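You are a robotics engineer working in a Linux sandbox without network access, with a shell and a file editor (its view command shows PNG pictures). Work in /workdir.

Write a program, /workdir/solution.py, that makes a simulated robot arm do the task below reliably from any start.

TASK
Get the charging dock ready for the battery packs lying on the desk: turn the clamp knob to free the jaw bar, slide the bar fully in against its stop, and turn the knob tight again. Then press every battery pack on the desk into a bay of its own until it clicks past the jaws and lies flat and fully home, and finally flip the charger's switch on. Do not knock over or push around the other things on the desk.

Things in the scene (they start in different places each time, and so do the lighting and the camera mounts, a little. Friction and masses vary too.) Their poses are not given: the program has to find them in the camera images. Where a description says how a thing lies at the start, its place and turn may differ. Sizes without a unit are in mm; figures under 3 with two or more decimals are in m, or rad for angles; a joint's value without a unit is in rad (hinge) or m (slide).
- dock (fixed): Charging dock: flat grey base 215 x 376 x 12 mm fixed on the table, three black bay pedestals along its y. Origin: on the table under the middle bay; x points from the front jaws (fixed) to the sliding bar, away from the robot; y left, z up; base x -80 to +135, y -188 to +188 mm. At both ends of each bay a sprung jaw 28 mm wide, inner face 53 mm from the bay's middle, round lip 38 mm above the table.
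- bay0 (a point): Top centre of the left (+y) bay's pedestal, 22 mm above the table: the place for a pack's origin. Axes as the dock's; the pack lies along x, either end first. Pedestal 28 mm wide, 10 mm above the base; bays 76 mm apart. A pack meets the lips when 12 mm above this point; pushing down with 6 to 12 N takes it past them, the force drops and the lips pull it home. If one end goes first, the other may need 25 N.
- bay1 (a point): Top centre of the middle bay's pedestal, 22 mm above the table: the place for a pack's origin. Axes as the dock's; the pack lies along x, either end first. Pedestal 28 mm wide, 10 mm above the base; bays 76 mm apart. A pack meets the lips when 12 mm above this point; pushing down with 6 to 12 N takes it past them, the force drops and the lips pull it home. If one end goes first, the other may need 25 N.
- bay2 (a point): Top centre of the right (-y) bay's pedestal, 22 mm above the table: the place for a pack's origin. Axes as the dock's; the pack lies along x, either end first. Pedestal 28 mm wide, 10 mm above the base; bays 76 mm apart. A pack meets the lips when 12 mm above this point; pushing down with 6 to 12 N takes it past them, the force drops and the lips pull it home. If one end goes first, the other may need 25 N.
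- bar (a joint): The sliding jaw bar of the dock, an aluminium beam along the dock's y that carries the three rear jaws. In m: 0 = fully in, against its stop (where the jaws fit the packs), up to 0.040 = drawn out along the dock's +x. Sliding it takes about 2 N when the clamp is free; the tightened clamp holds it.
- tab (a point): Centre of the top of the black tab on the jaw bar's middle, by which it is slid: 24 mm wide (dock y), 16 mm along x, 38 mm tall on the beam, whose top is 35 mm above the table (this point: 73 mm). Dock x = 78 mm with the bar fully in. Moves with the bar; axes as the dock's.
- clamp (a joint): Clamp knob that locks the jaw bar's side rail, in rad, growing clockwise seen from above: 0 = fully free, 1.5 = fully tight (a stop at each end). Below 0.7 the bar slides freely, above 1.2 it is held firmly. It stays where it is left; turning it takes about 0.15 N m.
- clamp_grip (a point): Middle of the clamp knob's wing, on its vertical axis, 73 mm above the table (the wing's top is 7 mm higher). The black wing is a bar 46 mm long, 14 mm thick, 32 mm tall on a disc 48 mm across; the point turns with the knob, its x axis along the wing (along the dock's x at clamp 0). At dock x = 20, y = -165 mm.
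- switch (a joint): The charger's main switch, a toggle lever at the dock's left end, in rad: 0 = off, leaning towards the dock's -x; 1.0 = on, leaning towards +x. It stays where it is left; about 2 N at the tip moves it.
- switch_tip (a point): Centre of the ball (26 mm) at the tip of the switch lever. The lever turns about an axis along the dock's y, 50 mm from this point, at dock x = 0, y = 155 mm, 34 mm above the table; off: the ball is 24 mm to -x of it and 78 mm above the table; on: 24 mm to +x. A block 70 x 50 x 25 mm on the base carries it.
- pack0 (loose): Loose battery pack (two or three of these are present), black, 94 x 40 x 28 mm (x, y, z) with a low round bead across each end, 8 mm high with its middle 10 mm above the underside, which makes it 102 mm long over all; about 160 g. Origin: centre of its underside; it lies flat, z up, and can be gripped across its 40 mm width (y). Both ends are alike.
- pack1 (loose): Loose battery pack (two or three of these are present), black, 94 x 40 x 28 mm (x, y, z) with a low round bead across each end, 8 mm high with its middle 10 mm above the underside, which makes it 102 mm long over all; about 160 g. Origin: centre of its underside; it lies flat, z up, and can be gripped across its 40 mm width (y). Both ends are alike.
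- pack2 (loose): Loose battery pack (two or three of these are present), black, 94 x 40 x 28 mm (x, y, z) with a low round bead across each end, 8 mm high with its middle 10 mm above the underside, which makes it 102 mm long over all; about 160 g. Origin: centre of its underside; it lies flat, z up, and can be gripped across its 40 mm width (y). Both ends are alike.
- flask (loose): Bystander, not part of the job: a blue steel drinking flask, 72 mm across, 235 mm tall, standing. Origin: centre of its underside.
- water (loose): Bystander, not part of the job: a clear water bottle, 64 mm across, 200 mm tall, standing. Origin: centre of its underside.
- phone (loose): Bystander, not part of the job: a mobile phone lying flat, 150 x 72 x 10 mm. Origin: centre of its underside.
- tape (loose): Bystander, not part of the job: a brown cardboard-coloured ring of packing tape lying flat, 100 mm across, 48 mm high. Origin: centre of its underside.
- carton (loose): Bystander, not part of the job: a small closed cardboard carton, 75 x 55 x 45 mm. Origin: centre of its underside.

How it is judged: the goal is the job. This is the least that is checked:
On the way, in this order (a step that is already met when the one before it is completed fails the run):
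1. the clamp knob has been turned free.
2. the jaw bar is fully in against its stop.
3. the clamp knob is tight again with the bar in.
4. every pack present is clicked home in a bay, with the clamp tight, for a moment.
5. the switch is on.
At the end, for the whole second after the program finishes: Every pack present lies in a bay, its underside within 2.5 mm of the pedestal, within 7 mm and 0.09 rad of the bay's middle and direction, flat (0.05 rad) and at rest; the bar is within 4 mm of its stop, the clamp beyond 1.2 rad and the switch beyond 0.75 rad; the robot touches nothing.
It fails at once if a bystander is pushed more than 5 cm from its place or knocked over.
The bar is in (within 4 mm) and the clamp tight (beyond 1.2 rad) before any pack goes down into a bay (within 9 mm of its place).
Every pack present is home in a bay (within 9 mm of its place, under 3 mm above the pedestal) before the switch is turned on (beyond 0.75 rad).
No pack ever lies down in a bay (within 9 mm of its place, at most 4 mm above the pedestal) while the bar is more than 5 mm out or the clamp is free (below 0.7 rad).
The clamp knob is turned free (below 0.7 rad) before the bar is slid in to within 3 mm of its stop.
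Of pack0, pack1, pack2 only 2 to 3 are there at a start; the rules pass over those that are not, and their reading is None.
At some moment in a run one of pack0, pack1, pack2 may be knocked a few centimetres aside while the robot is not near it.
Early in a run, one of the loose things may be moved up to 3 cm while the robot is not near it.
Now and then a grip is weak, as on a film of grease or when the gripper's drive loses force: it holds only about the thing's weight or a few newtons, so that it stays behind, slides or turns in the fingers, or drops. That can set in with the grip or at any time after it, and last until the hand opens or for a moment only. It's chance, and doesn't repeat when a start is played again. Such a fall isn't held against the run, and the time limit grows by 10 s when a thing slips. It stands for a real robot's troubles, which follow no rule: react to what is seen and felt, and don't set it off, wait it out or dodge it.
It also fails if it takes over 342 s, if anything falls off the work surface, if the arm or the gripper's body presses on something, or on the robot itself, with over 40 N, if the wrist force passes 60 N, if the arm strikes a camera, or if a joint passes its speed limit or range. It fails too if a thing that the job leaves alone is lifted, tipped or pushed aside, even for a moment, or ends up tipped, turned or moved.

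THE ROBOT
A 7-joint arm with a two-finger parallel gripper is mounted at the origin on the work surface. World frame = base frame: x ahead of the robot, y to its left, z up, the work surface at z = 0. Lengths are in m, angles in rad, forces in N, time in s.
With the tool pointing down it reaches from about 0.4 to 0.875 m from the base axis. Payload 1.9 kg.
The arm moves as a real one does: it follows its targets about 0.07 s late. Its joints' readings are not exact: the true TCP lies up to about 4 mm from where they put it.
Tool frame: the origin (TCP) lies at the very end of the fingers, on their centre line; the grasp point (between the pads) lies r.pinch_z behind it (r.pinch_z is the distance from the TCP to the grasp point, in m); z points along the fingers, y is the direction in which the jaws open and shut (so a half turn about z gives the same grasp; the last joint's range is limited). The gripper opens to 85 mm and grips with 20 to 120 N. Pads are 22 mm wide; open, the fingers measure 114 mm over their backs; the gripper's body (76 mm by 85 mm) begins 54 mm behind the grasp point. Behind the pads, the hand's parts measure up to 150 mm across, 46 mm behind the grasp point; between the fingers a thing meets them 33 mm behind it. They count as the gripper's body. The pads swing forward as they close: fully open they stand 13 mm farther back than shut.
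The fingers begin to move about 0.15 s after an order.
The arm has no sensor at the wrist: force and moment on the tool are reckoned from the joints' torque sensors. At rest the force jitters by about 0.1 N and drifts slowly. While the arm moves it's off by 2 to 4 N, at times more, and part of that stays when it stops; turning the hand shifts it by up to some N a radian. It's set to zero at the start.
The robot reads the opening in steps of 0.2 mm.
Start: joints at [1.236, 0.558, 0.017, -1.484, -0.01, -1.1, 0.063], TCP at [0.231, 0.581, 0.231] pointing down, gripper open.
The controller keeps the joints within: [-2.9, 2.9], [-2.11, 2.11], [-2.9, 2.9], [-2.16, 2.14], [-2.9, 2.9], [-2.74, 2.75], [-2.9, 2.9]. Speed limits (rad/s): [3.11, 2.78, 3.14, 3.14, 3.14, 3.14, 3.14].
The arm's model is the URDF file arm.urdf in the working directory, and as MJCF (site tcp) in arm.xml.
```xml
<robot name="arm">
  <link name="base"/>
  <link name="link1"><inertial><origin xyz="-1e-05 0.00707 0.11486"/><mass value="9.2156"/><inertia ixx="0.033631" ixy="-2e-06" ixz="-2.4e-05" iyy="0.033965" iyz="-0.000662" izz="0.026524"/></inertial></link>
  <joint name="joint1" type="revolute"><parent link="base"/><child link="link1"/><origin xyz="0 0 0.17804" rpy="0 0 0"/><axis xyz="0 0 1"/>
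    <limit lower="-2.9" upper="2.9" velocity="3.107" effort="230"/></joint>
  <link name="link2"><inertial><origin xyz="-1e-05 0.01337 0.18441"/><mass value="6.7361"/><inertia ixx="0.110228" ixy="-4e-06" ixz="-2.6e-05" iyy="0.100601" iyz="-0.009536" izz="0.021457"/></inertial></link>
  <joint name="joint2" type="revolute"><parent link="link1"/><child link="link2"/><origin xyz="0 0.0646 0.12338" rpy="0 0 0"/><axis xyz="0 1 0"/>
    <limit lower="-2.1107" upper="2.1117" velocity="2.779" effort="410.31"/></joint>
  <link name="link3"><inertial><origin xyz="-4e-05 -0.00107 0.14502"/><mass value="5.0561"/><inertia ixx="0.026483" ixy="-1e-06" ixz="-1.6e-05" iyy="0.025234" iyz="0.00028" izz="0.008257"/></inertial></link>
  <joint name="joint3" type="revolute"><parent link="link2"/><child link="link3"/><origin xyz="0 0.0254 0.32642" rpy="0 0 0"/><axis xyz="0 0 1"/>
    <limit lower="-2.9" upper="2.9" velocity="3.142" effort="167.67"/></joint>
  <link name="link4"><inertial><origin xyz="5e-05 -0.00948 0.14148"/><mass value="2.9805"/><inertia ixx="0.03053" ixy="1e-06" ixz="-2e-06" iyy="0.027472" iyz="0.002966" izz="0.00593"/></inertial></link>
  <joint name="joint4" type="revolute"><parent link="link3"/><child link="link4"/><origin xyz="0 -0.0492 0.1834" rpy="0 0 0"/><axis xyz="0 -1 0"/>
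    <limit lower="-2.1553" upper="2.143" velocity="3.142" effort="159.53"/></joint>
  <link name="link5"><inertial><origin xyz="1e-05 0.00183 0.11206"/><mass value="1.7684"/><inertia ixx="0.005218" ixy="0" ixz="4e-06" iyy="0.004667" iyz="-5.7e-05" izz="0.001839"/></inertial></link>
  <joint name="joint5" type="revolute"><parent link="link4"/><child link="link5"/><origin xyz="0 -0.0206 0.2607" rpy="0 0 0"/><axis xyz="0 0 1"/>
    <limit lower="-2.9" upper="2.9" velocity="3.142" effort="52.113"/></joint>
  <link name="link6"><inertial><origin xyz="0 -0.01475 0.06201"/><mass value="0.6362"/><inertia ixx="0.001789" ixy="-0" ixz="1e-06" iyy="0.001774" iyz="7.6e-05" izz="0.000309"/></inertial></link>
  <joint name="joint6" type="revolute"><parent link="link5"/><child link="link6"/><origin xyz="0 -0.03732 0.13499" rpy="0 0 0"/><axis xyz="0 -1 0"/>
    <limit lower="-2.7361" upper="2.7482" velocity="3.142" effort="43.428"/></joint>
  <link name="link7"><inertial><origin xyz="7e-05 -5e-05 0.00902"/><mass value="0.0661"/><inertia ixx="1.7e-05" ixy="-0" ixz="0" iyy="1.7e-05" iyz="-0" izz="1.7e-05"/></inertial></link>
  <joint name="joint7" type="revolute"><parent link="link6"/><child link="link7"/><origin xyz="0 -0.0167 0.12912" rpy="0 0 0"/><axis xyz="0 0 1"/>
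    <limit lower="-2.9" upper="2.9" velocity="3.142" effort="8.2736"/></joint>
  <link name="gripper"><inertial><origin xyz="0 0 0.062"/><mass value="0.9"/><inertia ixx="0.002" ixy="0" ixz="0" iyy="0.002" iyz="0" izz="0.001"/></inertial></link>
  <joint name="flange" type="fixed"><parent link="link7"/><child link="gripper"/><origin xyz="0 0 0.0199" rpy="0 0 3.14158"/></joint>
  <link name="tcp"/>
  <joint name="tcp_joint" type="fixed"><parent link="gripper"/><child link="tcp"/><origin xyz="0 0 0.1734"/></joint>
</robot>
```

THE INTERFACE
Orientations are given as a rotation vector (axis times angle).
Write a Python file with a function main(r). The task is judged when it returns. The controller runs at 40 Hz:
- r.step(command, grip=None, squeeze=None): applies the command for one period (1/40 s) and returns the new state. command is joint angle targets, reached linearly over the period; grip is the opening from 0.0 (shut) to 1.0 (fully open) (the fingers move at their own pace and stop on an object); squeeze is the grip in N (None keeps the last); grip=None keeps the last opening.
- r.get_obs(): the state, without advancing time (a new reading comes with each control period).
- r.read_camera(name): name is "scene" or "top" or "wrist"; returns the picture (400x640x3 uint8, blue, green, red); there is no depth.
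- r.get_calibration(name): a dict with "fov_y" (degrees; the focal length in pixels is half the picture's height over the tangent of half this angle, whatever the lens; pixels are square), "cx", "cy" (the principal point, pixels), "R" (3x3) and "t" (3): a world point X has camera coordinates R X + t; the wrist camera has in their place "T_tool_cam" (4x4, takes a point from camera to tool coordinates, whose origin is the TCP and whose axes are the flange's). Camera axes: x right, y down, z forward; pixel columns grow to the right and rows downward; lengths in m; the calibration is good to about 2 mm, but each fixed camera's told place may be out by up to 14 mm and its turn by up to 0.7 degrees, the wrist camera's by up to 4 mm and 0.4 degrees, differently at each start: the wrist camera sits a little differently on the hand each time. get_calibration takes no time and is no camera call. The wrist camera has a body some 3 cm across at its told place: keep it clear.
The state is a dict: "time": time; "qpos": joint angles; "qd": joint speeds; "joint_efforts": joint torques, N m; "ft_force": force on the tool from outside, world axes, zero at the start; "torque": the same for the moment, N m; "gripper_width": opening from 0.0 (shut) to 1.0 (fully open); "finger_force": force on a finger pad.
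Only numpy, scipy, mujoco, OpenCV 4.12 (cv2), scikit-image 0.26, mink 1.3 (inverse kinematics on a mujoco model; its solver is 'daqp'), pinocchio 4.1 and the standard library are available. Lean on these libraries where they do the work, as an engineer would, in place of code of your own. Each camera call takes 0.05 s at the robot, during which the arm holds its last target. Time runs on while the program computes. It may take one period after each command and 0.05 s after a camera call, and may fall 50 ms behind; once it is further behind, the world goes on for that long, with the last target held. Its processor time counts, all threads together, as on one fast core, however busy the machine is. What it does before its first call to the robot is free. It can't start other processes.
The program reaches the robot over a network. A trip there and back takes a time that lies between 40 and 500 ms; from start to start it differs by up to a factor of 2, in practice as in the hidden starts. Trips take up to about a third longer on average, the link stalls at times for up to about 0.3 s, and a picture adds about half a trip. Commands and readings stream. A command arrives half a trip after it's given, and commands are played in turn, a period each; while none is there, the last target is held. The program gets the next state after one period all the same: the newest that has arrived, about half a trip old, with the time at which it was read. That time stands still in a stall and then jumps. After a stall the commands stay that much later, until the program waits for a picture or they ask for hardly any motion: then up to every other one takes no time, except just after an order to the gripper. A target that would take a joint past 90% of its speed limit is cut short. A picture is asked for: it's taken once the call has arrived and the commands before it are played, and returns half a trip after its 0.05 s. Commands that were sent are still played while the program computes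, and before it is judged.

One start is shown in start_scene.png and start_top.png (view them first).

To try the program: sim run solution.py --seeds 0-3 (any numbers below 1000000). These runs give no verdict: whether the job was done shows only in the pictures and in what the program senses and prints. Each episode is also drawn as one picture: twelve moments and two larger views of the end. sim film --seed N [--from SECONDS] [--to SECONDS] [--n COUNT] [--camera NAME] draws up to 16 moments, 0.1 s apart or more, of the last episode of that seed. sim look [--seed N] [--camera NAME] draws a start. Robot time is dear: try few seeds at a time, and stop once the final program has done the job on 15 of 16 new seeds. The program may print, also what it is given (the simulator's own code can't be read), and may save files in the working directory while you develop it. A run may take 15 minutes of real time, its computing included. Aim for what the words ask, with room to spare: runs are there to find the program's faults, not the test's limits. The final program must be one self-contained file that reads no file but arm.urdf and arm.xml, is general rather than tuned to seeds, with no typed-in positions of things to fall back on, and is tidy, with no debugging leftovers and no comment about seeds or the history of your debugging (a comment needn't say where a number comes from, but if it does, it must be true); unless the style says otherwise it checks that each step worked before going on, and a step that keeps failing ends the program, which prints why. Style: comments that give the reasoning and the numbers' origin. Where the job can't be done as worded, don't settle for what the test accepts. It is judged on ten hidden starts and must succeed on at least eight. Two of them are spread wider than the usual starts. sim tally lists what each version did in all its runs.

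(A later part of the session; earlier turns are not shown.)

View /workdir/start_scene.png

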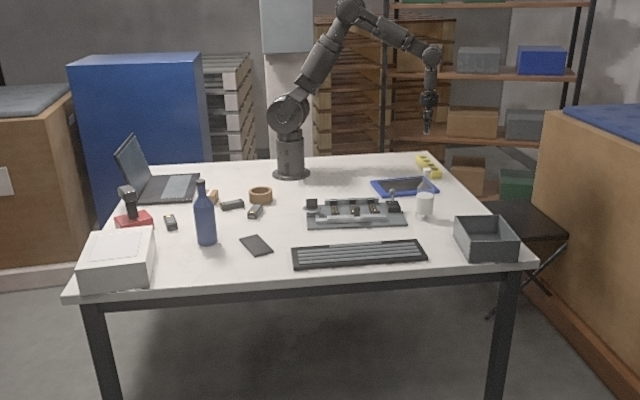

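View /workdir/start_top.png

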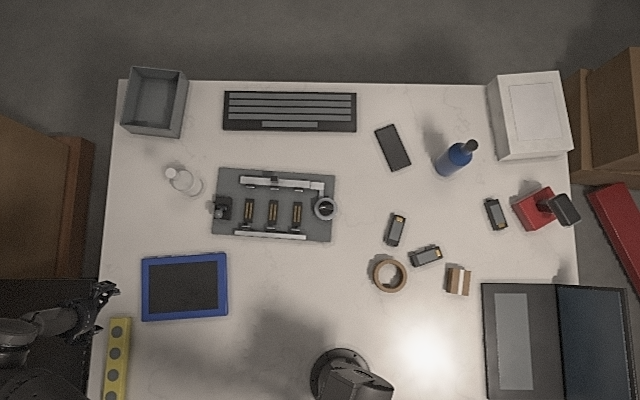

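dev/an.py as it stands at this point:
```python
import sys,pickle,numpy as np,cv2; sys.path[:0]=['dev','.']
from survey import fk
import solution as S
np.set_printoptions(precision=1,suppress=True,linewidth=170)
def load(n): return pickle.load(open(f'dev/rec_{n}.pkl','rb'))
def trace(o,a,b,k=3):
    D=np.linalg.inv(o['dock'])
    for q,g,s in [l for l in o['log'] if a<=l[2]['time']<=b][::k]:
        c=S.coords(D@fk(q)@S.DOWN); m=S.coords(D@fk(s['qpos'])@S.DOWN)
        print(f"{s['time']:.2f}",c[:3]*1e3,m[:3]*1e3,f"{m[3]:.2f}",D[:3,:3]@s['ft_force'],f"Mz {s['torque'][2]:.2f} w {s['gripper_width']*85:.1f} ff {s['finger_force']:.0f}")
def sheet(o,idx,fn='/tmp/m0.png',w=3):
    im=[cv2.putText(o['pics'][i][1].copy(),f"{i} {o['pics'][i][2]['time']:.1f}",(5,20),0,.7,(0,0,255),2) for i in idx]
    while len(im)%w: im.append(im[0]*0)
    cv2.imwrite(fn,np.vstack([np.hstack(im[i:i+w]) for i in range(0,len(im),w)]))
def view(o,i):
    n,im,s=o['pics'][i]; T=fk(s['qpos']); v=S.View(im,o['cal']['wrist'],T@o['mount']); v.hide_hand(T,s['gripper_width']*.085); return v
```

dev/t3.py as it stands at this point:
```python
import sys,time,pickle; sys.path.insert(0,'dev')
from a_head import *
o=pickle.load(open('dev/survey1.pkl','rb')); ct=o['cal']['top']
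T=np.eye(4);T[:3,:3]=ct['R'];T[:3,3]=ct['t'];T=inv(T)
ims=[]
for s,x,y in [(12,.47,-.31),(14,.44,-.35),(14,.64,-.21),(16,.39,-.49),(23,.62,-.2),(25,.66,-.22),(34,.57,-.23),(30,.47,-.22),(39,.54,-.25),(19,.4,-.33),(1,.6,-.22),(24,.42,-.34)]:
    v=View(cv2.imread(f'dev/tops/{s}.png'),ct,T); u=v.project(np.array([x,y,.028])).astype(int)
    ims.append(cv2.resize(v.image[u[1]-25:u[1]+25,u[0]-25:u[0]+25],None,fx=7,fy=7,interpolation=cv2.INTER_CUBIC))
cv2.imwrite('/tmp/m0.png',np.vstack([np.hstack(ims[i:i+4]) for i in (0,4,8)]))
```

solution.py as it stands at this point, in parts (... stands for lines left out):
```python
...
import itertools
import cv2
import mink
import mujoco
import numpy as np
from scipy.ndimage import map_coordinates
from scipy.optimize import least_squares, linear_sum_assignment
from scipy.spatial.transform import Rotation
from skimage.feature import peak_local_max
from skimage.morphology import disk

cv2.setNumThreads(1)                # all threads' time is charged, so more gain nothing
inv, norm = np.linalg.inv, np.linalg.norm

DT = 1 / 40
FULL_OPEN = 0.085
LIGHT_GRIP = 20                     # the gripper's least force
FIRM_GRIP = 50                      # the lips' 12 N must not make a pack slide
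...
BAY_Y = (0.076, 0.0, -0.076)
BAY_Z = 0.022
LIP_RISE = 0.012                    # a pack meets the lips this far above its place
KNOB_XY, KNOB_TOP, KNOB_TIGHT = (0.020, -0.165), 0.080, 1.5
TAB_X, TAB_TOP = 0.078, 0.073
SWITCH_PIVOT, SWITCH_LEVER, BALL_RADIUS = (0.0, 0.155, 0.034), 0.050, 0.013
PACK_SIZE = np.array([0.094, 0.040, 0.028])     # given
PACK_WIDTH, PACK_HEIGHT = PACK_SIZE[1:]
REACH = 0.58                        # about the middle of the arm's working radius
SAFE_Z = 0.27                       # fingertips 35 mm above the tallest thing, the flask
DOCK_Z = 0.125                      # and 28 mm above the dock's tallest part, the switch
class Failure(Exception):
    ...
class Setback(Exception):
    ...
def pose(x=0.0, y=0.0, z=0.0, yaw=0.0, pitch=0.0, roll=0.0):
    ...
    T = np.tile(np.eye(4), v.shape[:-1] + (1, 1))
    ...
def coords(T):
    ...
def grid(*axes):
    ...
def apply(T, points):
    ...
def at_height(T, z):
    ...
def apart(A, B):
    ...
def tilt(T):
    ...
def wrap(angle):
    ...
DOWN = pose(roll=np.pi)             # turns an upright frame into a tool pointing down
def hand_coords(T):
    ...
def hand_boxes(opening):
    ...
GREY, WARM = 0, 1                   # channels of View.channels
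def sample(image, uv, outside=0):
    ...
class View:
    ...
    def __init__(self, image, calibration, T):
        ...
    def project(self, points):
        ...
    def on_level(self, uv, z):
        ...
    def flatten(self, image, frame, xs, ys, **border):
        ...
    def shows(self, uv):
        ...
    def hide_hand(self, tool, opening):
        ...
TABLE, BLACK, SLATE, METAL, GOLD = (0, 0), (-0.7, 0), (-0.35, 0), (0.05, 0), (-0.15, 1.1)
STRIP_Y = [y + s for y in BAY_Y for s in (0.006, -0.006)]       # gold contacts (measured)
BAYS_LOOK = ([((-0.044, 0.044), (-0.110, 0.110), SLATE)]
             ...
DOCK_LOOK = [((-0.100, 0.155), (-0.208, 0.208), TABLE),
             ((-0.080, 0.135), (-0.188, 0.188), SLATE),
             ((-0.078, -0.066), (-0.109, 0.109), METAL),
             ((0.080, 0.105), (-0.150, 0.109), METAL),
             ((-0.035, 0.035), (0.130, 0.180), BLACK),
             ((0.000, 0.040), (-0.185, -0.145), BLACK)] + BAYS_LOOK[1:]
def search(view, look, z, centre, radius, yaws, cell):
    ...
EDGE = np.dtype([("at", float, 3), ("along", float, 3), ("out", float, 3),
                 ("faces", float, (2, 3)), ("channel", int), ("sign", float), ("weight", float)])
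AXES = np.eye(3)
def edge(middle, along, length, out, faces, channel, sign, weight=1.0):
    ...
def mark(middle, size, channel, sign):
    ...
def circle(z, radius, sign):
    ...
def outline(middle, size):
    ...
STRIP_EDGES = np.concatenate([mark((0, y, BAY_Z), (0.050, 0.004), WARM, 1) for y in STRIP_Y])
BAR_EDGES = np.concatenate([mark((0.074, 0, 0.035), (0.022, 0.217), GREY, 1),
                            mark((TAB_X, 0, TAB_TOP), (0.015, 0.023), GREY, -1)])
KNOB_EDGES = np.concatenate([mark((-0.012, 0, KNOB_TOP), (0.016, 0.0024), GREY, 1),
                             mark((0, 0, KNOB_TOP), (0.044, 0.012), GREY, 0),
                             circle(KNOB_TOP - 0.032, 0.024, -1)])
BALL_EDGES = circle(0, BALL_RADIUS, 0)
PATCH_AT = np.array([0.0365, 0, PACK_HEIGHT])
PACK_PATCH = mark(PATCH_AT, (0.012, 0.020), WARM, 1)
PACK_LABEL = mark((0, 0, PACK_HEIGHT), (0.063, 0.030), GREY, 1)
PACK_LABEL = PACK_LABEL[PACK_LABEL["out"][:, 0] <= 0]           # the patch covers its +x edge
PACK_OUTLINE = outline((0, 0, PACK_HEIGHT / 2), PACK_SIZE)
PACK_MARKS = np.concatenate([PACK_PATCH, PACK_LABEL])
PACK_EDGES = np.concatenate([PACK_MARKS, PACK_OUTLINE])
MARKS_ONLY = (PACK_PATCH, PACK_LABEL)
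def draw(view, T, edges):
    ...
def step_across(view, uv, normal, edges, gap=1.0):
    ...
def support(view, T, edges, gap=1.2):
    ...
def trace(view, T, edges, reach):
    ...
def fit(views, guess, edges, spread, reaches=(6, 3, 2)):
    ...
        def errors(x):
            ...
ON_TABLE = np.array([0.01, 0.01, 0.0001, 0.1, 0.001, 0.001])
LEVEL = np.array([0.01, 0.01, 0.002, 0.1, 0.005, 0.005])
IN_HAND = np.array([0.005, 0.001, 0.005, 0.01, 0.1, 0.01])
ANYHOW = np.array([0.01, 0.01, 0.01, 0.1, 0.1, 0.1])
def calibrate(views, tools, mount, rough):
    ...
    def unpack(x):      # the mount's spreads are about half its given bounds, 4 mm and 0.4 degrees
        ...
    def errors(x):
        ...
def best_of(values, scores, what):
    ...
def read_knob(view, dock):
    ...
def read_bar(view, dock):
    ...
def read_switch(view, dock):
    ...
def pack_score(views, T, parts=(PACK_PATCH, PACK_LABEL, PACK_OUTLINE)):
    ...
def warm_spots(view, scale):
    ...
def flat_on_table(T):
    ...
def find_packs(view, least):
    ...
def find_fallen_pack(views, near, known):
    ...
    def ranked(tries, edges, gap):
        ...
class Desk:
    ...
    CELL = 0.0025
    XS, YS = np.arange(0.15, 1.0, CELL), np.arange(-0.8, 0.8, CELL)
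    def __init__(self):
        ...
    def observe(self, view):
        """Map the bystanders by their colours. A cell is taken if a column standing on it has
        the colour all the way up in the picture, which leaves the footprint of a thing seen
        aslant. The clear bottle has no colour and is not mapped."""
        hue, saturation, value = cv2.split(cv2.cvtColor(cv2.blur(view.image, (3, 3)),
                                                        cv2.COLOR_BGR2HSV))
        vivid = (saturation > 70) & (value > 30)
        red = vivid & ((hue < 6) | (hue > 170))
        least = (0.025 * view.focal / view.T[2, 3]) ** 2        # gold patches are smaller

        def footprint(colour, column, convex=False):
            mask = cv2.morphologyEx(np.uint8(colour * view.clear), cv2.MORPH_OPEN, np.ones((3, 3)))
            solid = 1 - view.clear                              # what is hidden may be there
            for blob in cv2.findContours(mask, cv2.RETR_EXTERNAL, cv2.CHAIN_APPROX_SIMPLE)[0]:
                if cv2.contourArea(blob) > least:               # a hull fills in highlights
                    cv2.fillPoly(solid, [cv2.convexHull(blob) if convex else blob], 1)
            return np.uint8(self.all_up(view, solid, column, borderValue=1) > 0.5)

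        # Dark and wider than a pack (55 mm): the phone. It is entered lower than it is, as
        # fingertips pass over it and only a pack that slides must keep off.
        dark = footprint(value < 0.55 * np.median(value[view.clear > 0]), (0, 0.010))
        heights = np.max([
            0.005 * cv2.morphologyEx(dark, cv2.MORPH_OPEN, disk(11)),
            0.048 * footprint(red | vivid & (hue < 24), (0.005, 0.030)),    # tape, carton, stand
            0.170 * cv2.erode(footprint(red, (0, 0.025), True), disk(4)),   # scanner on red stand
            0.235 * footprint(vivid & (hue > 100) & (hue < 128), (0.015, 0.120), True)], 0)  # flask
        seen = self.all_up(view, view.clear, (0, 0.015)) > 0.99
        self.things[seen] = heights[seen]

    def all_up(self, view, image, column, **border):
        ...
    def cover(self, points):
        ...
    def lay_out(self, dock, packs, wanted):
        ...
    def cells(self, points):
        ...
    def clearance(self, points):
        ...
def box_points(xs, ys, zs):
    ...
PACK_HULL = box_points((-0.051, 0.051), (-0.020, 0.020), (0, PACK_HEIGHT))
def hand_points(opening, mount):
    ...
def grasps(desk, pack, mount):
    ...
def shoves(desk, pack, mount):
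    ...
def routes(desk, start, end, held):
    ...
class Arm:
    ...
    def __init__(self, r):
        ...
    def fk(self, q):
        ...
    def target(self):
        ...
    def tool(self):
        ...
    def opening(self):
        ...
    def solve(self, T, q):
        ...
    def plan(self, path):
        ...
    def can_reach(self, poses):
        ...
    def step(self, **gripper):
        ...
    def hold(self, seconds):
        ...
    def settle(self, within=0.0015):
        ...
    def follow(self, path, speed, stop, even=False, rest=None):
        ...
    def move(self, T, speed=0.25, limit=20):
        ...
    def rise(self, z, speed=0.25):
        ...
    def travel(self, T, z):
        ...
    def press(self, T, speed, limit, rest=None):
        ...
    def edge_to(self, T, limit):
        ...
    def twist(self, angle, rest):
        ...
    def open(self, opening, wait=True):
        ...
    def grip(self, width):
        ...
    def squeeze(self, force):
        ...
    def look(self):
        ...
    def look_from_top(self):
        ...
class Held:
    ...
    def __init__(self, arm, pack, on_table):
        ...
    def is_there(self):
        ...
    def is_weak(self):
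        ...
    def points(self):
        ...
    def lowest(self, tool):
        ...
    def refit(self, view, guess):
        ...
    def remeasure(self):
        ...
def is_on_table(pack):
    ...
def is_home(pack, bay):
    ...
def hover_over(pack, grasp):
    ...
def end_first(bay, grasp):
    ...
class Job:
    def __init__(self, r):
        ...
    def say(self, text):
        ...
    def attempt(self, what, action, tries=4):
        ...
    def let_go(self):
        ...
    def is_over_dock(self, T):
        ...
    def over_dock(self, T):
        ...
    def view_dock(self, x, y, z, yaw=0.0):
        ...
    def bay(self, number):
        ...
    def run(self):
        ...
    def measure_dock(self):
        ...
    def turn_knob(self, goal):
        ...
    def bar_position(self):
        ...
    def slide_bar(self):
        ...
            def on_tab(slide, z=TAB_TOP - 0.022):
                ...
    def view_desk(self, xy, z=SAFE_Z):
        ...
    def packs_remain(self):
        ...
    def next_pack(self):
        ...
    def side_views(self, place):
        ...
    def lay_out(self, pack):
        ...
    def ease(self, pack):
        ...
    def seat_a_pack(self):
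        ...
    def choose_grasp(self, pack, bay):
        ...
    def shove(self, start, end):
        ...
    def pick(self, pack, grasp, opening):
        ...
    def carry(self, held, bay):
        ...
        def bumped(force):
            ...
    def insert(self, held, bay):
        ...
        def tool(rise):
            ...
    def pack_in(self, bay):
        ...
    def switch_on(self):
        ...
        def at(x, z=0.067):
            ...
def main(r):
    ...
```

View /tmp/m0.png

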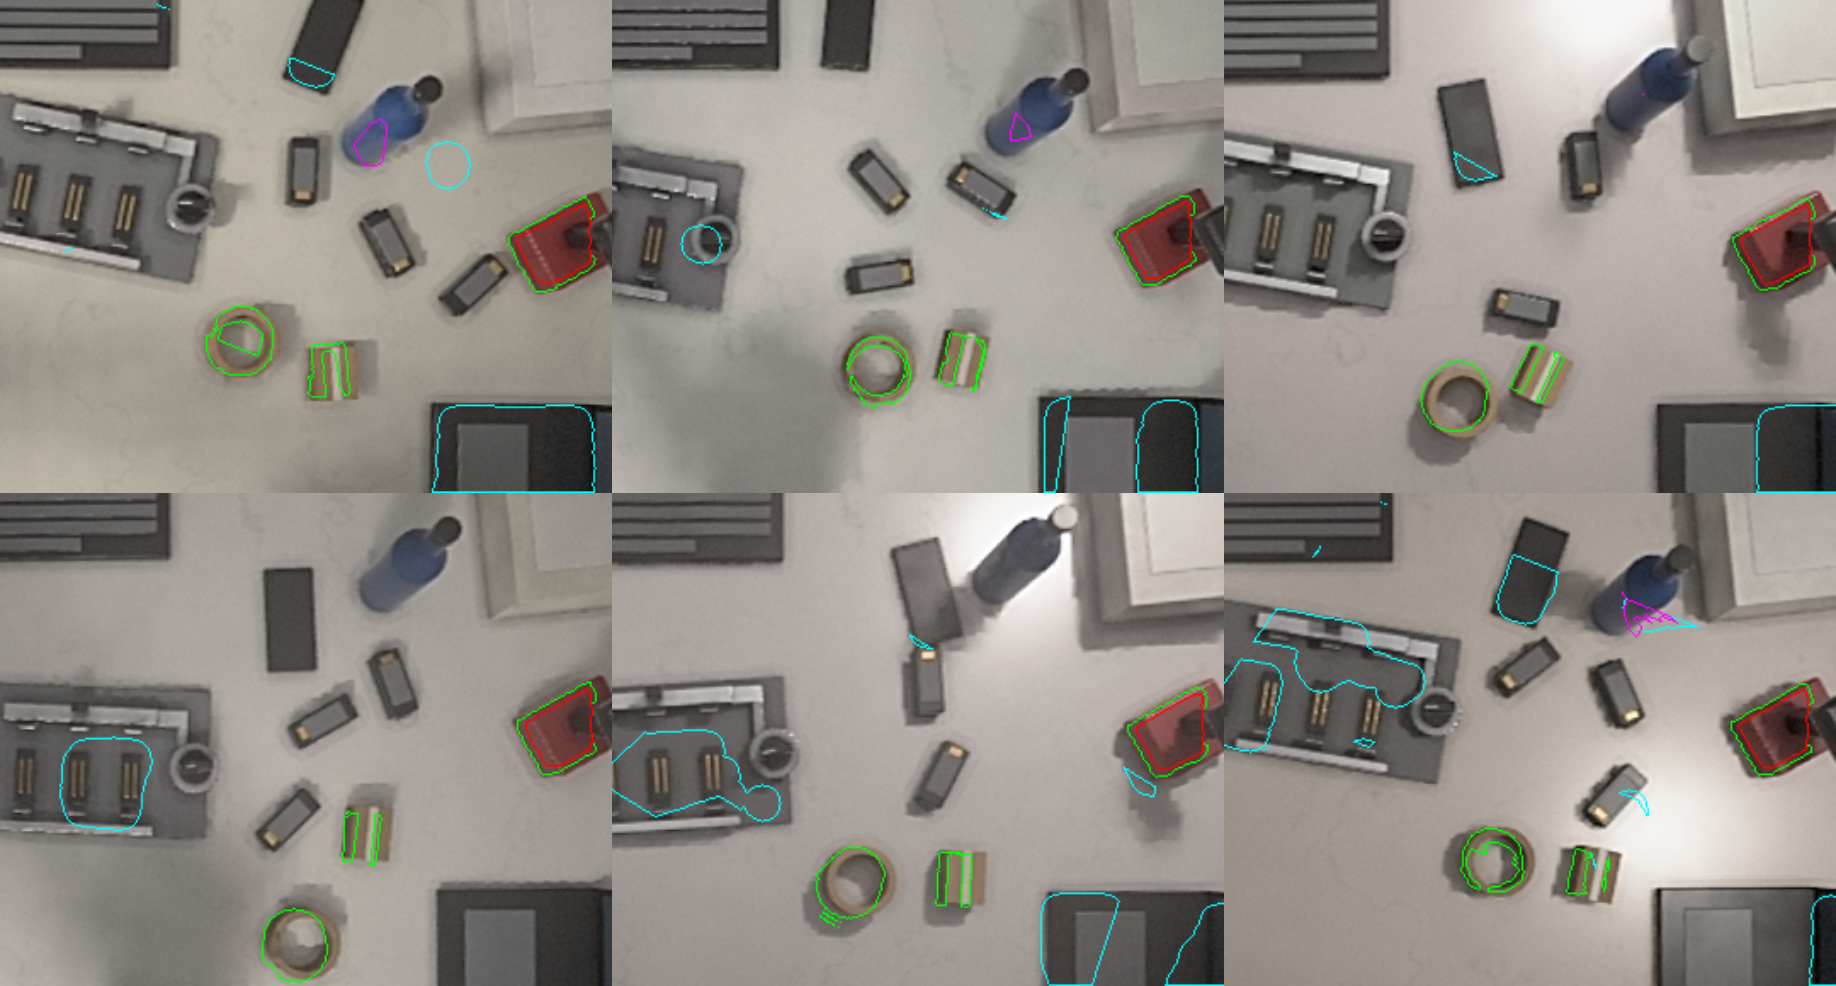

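```bash
cd /workdir; cat > dev/t7.py <<'E'
from an import *
ims=[]
for n in (7955,5035,6308,1808):
    o=load(n)
    idx=[i for i,p in enumerate(o['pics']) if i>8 and fk(p[2]['qpos'])[2,3]>.26 and fk(p[2]['qpos'])[1,3]<-.1]
    row=[]
    for i in (0,idx[0],max(idx,key=lambda i:np.linalg.norm(fk(o['pics'][i][2]['qpos'])[:2,3]))):
        im=o['pics'][i][1].copy(); h,s,v=cv2.split(cv2.cvtColor(cv2.blur(im,(3,3)),cv2.COLOR_BGR2HSV))
        m=(s>70)&(v>30)&(h>100)&(h<128)
        cv2.drawContours(im,cv2.findContours(np.uint8(m),1,1)[0],-1,(255,0,255),1)
        cv2.drawContours(im,cv2.findContours(np.uint8((s>70)&(v>30)&(h<24)),1,1)[0],-1,(0,255,0),1); row.append(im)
    ims.append(np.hstack(row))
cv2.imwrite('/tmp/m0.png',np.vstack(ims))
E
python dev/t7.py
```

View /tmp/m0.png

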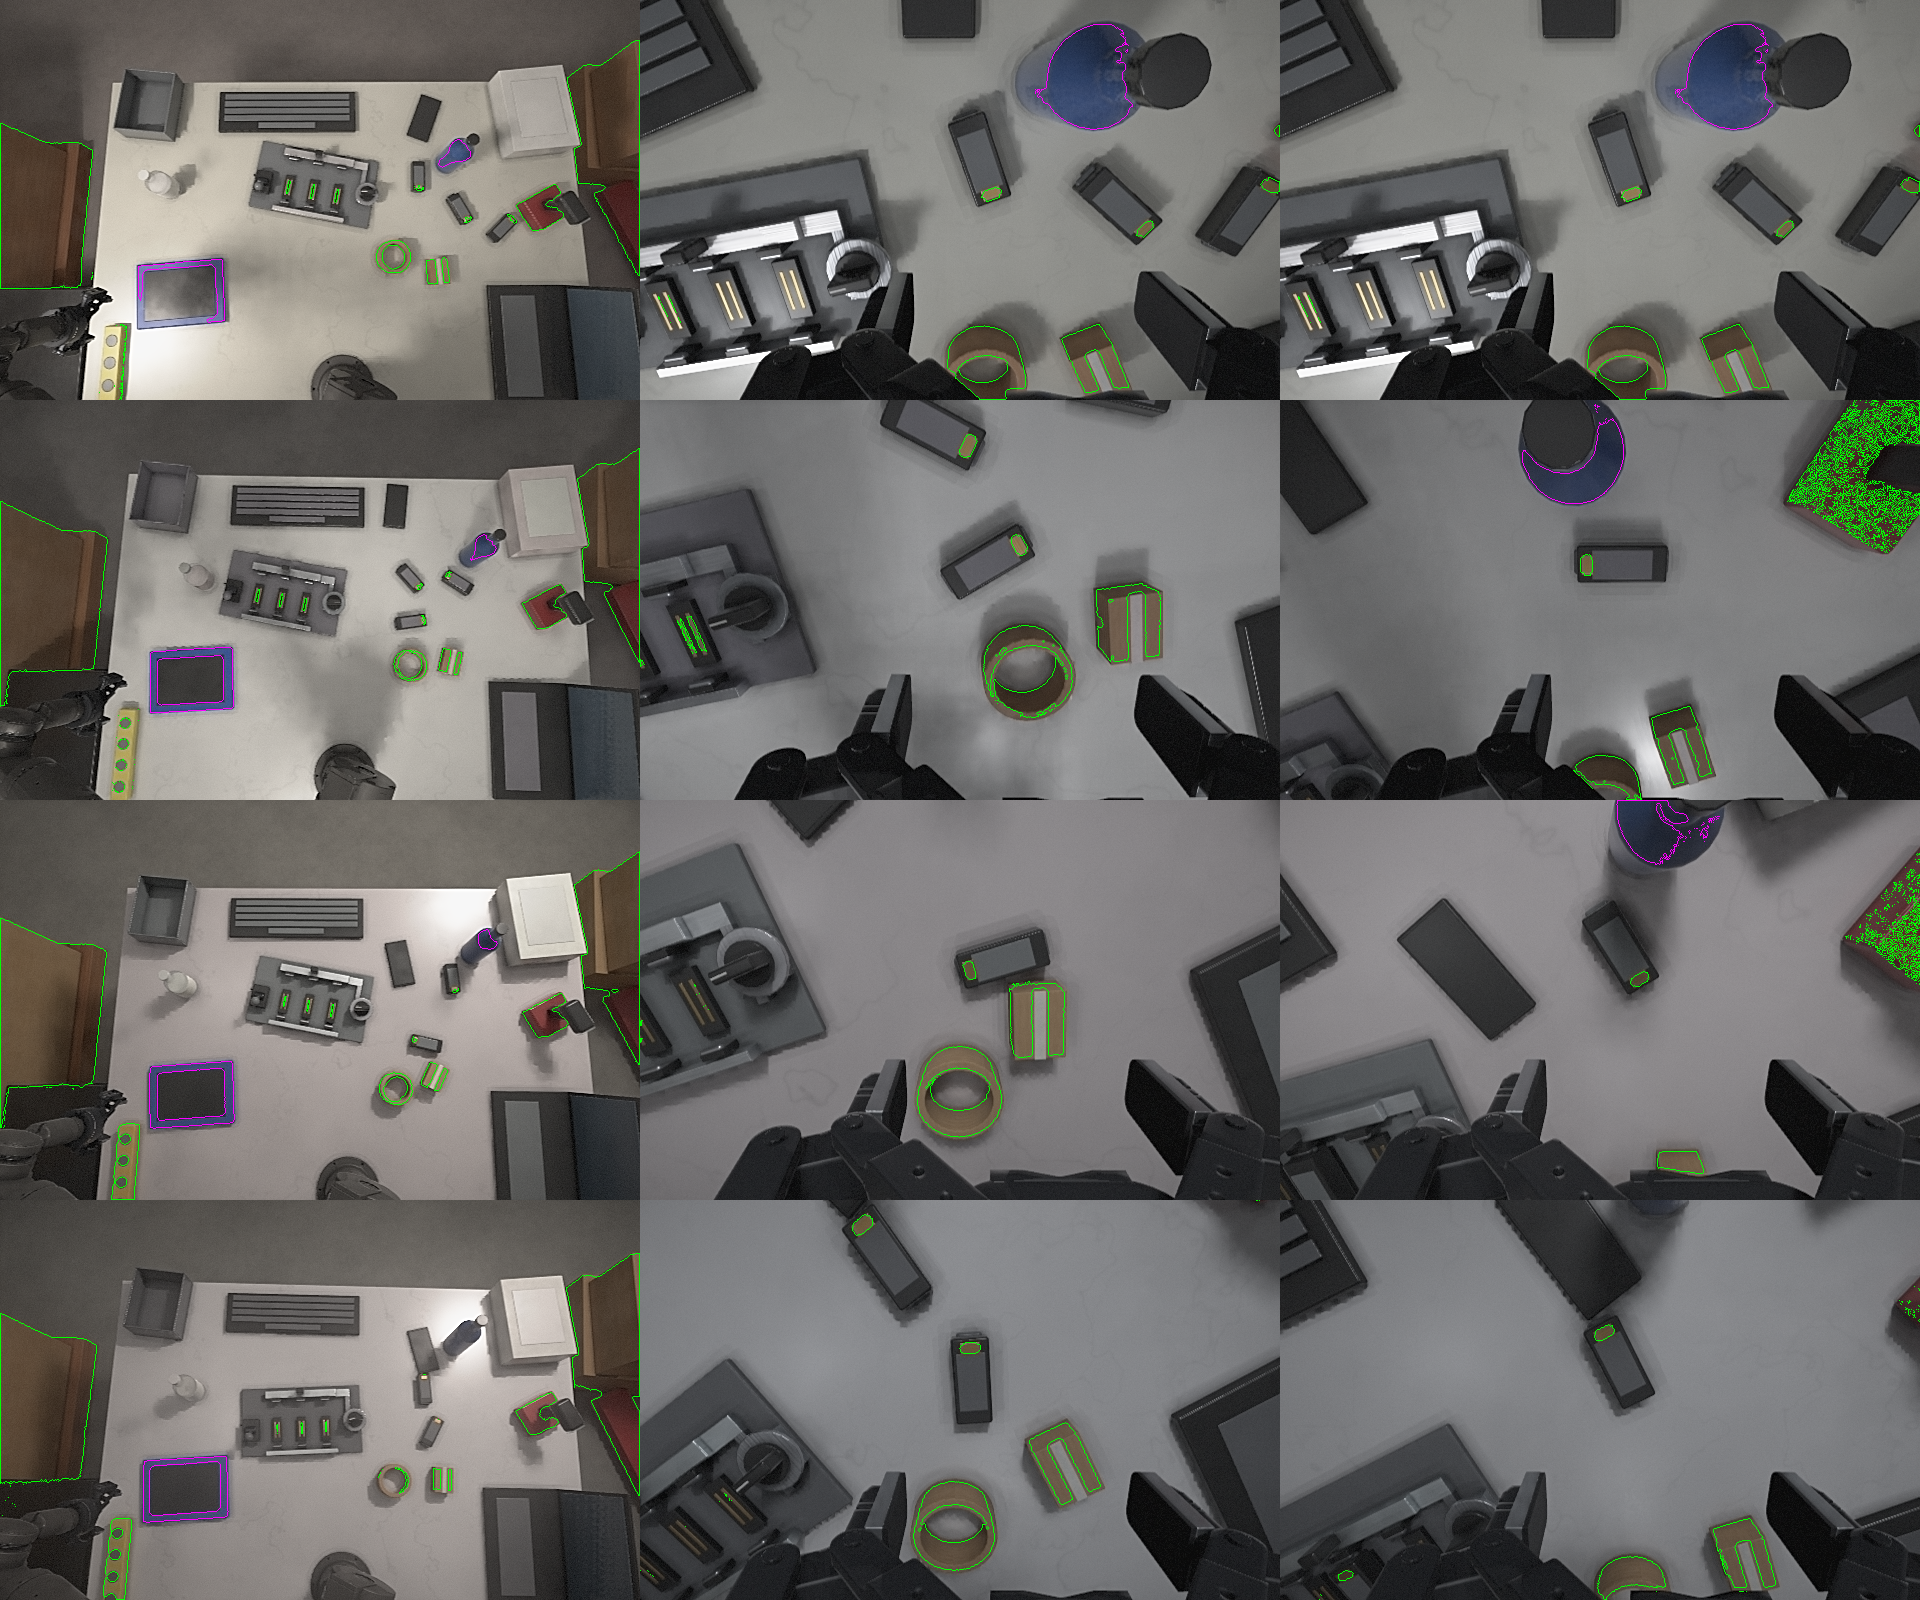

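```bash
cd /workdir; python - <<'E'
exec(open('dev/ed.py').read())
between("        hue, saturation, value = cv2.split","        seen = self.all_up",'''        shown = view.clear > 0
        blue, green, red = cv2.split(np.log(cv2.blur(view.image, (3, 3)) + np.float32(20)))
        table = shown & (green >= np.median(green[shown]))      # the brighter half
        scale = view.focal / view.T[2, 3]                       # pixels per m

        def tinted(more, less, faint, strong):
            """Where one channel exceeds another by more than it does on the table. Shiny things
            are pale where they mirror the table, so a faint tint counts next to a strong one."""
            tint = (more - less - np.median((more - less)[table])) * shown
            mask = np.uint8(apply_hysteresis_threshold(tint, faint, strong))
            return cv2.morphologyEx(mask, cv2.MORPH_OPEN, disk(max(1, int(0.003 * scale))))

        def footprint(mask, column, convex=False):
            solid = np.zeros_like(view.clear)
            for blob in cv2.findContours(mask, cv2.RETR_EXTERNAL, cv2.CHAIN_APPROX_SIMPLE)[0]:
                if cv2.contourArea(blob) > (0.028 * scale) ** 2:        # gold patches are smaller
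                    cv2.fillPoly(solid, [cv2.convexHull(blob) if convex else blob], 1)
            solid = cv2.morphologyEx(solid, cv2.MORPH_CLOSE,    # over the carton's white stripe
                                     disk(int(0.011 * scale)))
            solid[~shown] = 1                                   # what is hidden may be there
            return np.uint8(self.all_up(view, solid, column, borderValue=1) > 0.5)

        # Dark and over 55 mm wide, which no pack is: the phone. It is entered lower than it
        # is, as fingertips pass over it and only a pack that is pushed along must keep off.
        dark = footprint(np.uint8(shown & (green < np.median(green[table]) - 0.55)), (0, 0.010))
        brown = footprint(tinted(red, blue, 0.16, 0.25), (0.005, 0.030))    # tape and carton
        stand = footprint(tinted(red, green, 0.25, 0.40), (0, 0.025), True)
        flask = footprint(tinted(blue, red, 0.13, 0.22), (0.010, 0.100), True)
        # A barcode scanner, not among the listed things, rises from its red stand to some 16 cm.
        heights = np.max([0.005 * cv2.morphologyEx(dark, cv2.MORPH_OPEN, disk(11)), 0.048 * brown,
                          0.170 * cv2.erode(stand, disk(4)), 0.235 * flask], 0)
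''')
rep("from skimage.morphology","from skimage.filters import apply_hysteresis_threshold\nfrom skimage.morphology")
save()
E
cat > dev/t8.py <<'E'
from an import *
import glob,time
o=pickle.load(open('dev/survey1.pkl','rb')); ct=o['cal']['top']; T=np.eye(4);T[:3,:3]=ct['R'];T[:3,3]=ct['t'];T=np.linalg.inv(T)
out=[]
for s in range(48):
    d=S.Desk(); t=time.time(); d.observe(S.View(cv2.imread(f'dev/tops/{s}.png'),ct,T)); h=d.things[:270,110:470]
    out.append((s,int((h>.2).sum()),int(((h>.1)&(h<.2)).sum()),int(((h>.04)&(h<.1)).sum())))
print(out,time.time()-t)
ims=[]
for f in sorted(glob.glob('dev/rec_*.pkl')):
    o=load(f[8:-4]); last=[]
    for i,p in enumerate(o['pics']):
        P=fk(p[2]['qpos'])[:3,3]
        if i>8 and P[2]>.26 and P[1]<-.1 and all(np.linalg.norm(P-l)>.11 for l in last):
            last.append(P); d=S.Desk(); v=view(o,i); d.observe(v); im=v.image.copy()
            for h,c in((.004,(255,255,0)),(.04,(0,255,0)),(.16,(0,0,255)),(.2,(255,0,255))):
                for k in cv2.findContours(np.uint8(d.things>h),1,1)[0]:
                    k=k[:,0]; cv2.polylines(im,[np.int32(v.project(np.c_[d.XS[k[:,1]],d.YS[k[:,0]],np.zeros(len(k))]))],True,c,2)
            ims.append(cv2.resize(im,None,fx=.6,fy=.6,interpolation=cv2.INTER_AREA))
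while len(ims)%5: ims.append(ims[0]*0)
cv2.imwrite('/tmp/m0.png',np.vstack([np.hstack(ims[i:i+5]) for i in range(0,len(ims),5)]))
E
python dev/t8.py
```

View /tmp/m0.png

```text
[(0, 917, 0, 1997), (1, 1193, 0, 1937), (2, 846, 6, 1921), (3, 1454, 0, 1952), (4, 1277, 0, 1723), (5, 1005, 0, 2007), (6, 705, 0, 1701), (7, 1278, 0, 1885), (8, 639, 0, 2002), (9, 1206, 0, 1900), (10, 893, 0, 664), (11, 1592, 0, 1968), (12, 740, 0, 1949), (13, 1077, 0, 1818), (14, 774, 0, 2294), (15, 685, 0, 429), (16, 1695, 0, 2176), (17, 1241, 0, 339), (18, 1300, 0, 1864), (19, 717, 0, 1636), (20, 450, 0, 79), (21, 831, 4, 1879), (22, 1428, 0, 2244), (23, 866, 0, 1834), (24, 1314, 0, 2025), (25, 529, 0, 1735), (26, 1061, 0, 1797), (27, 1314, 0, 1970), (28, 1394, 0, 1912), (29, 1814, 0, 2417), (30, 1077, 0, 1886), (31, 852, 46, 1991), (32, 1067, 0, 2016), (33, 1209, 0, 2044), (34, 97, 0, 537), (35, 1119, 0, 575), (36, 746, 3, 1930), (37, 1661, 0, 1962), (38, 661, 0, 1814), (39, 924, 0, 1938), (40, 1550, 0, 1734), (41, 116, 0, 1863), (42, 36, 0, 596), (43, 891, 0, 1969), (44, 1278, 0, 2010), (45, 1328, 0, 1934), (46, 1303, 0, 1231), (47, 1334, 0, 1972)] 0.1565084457397461
```

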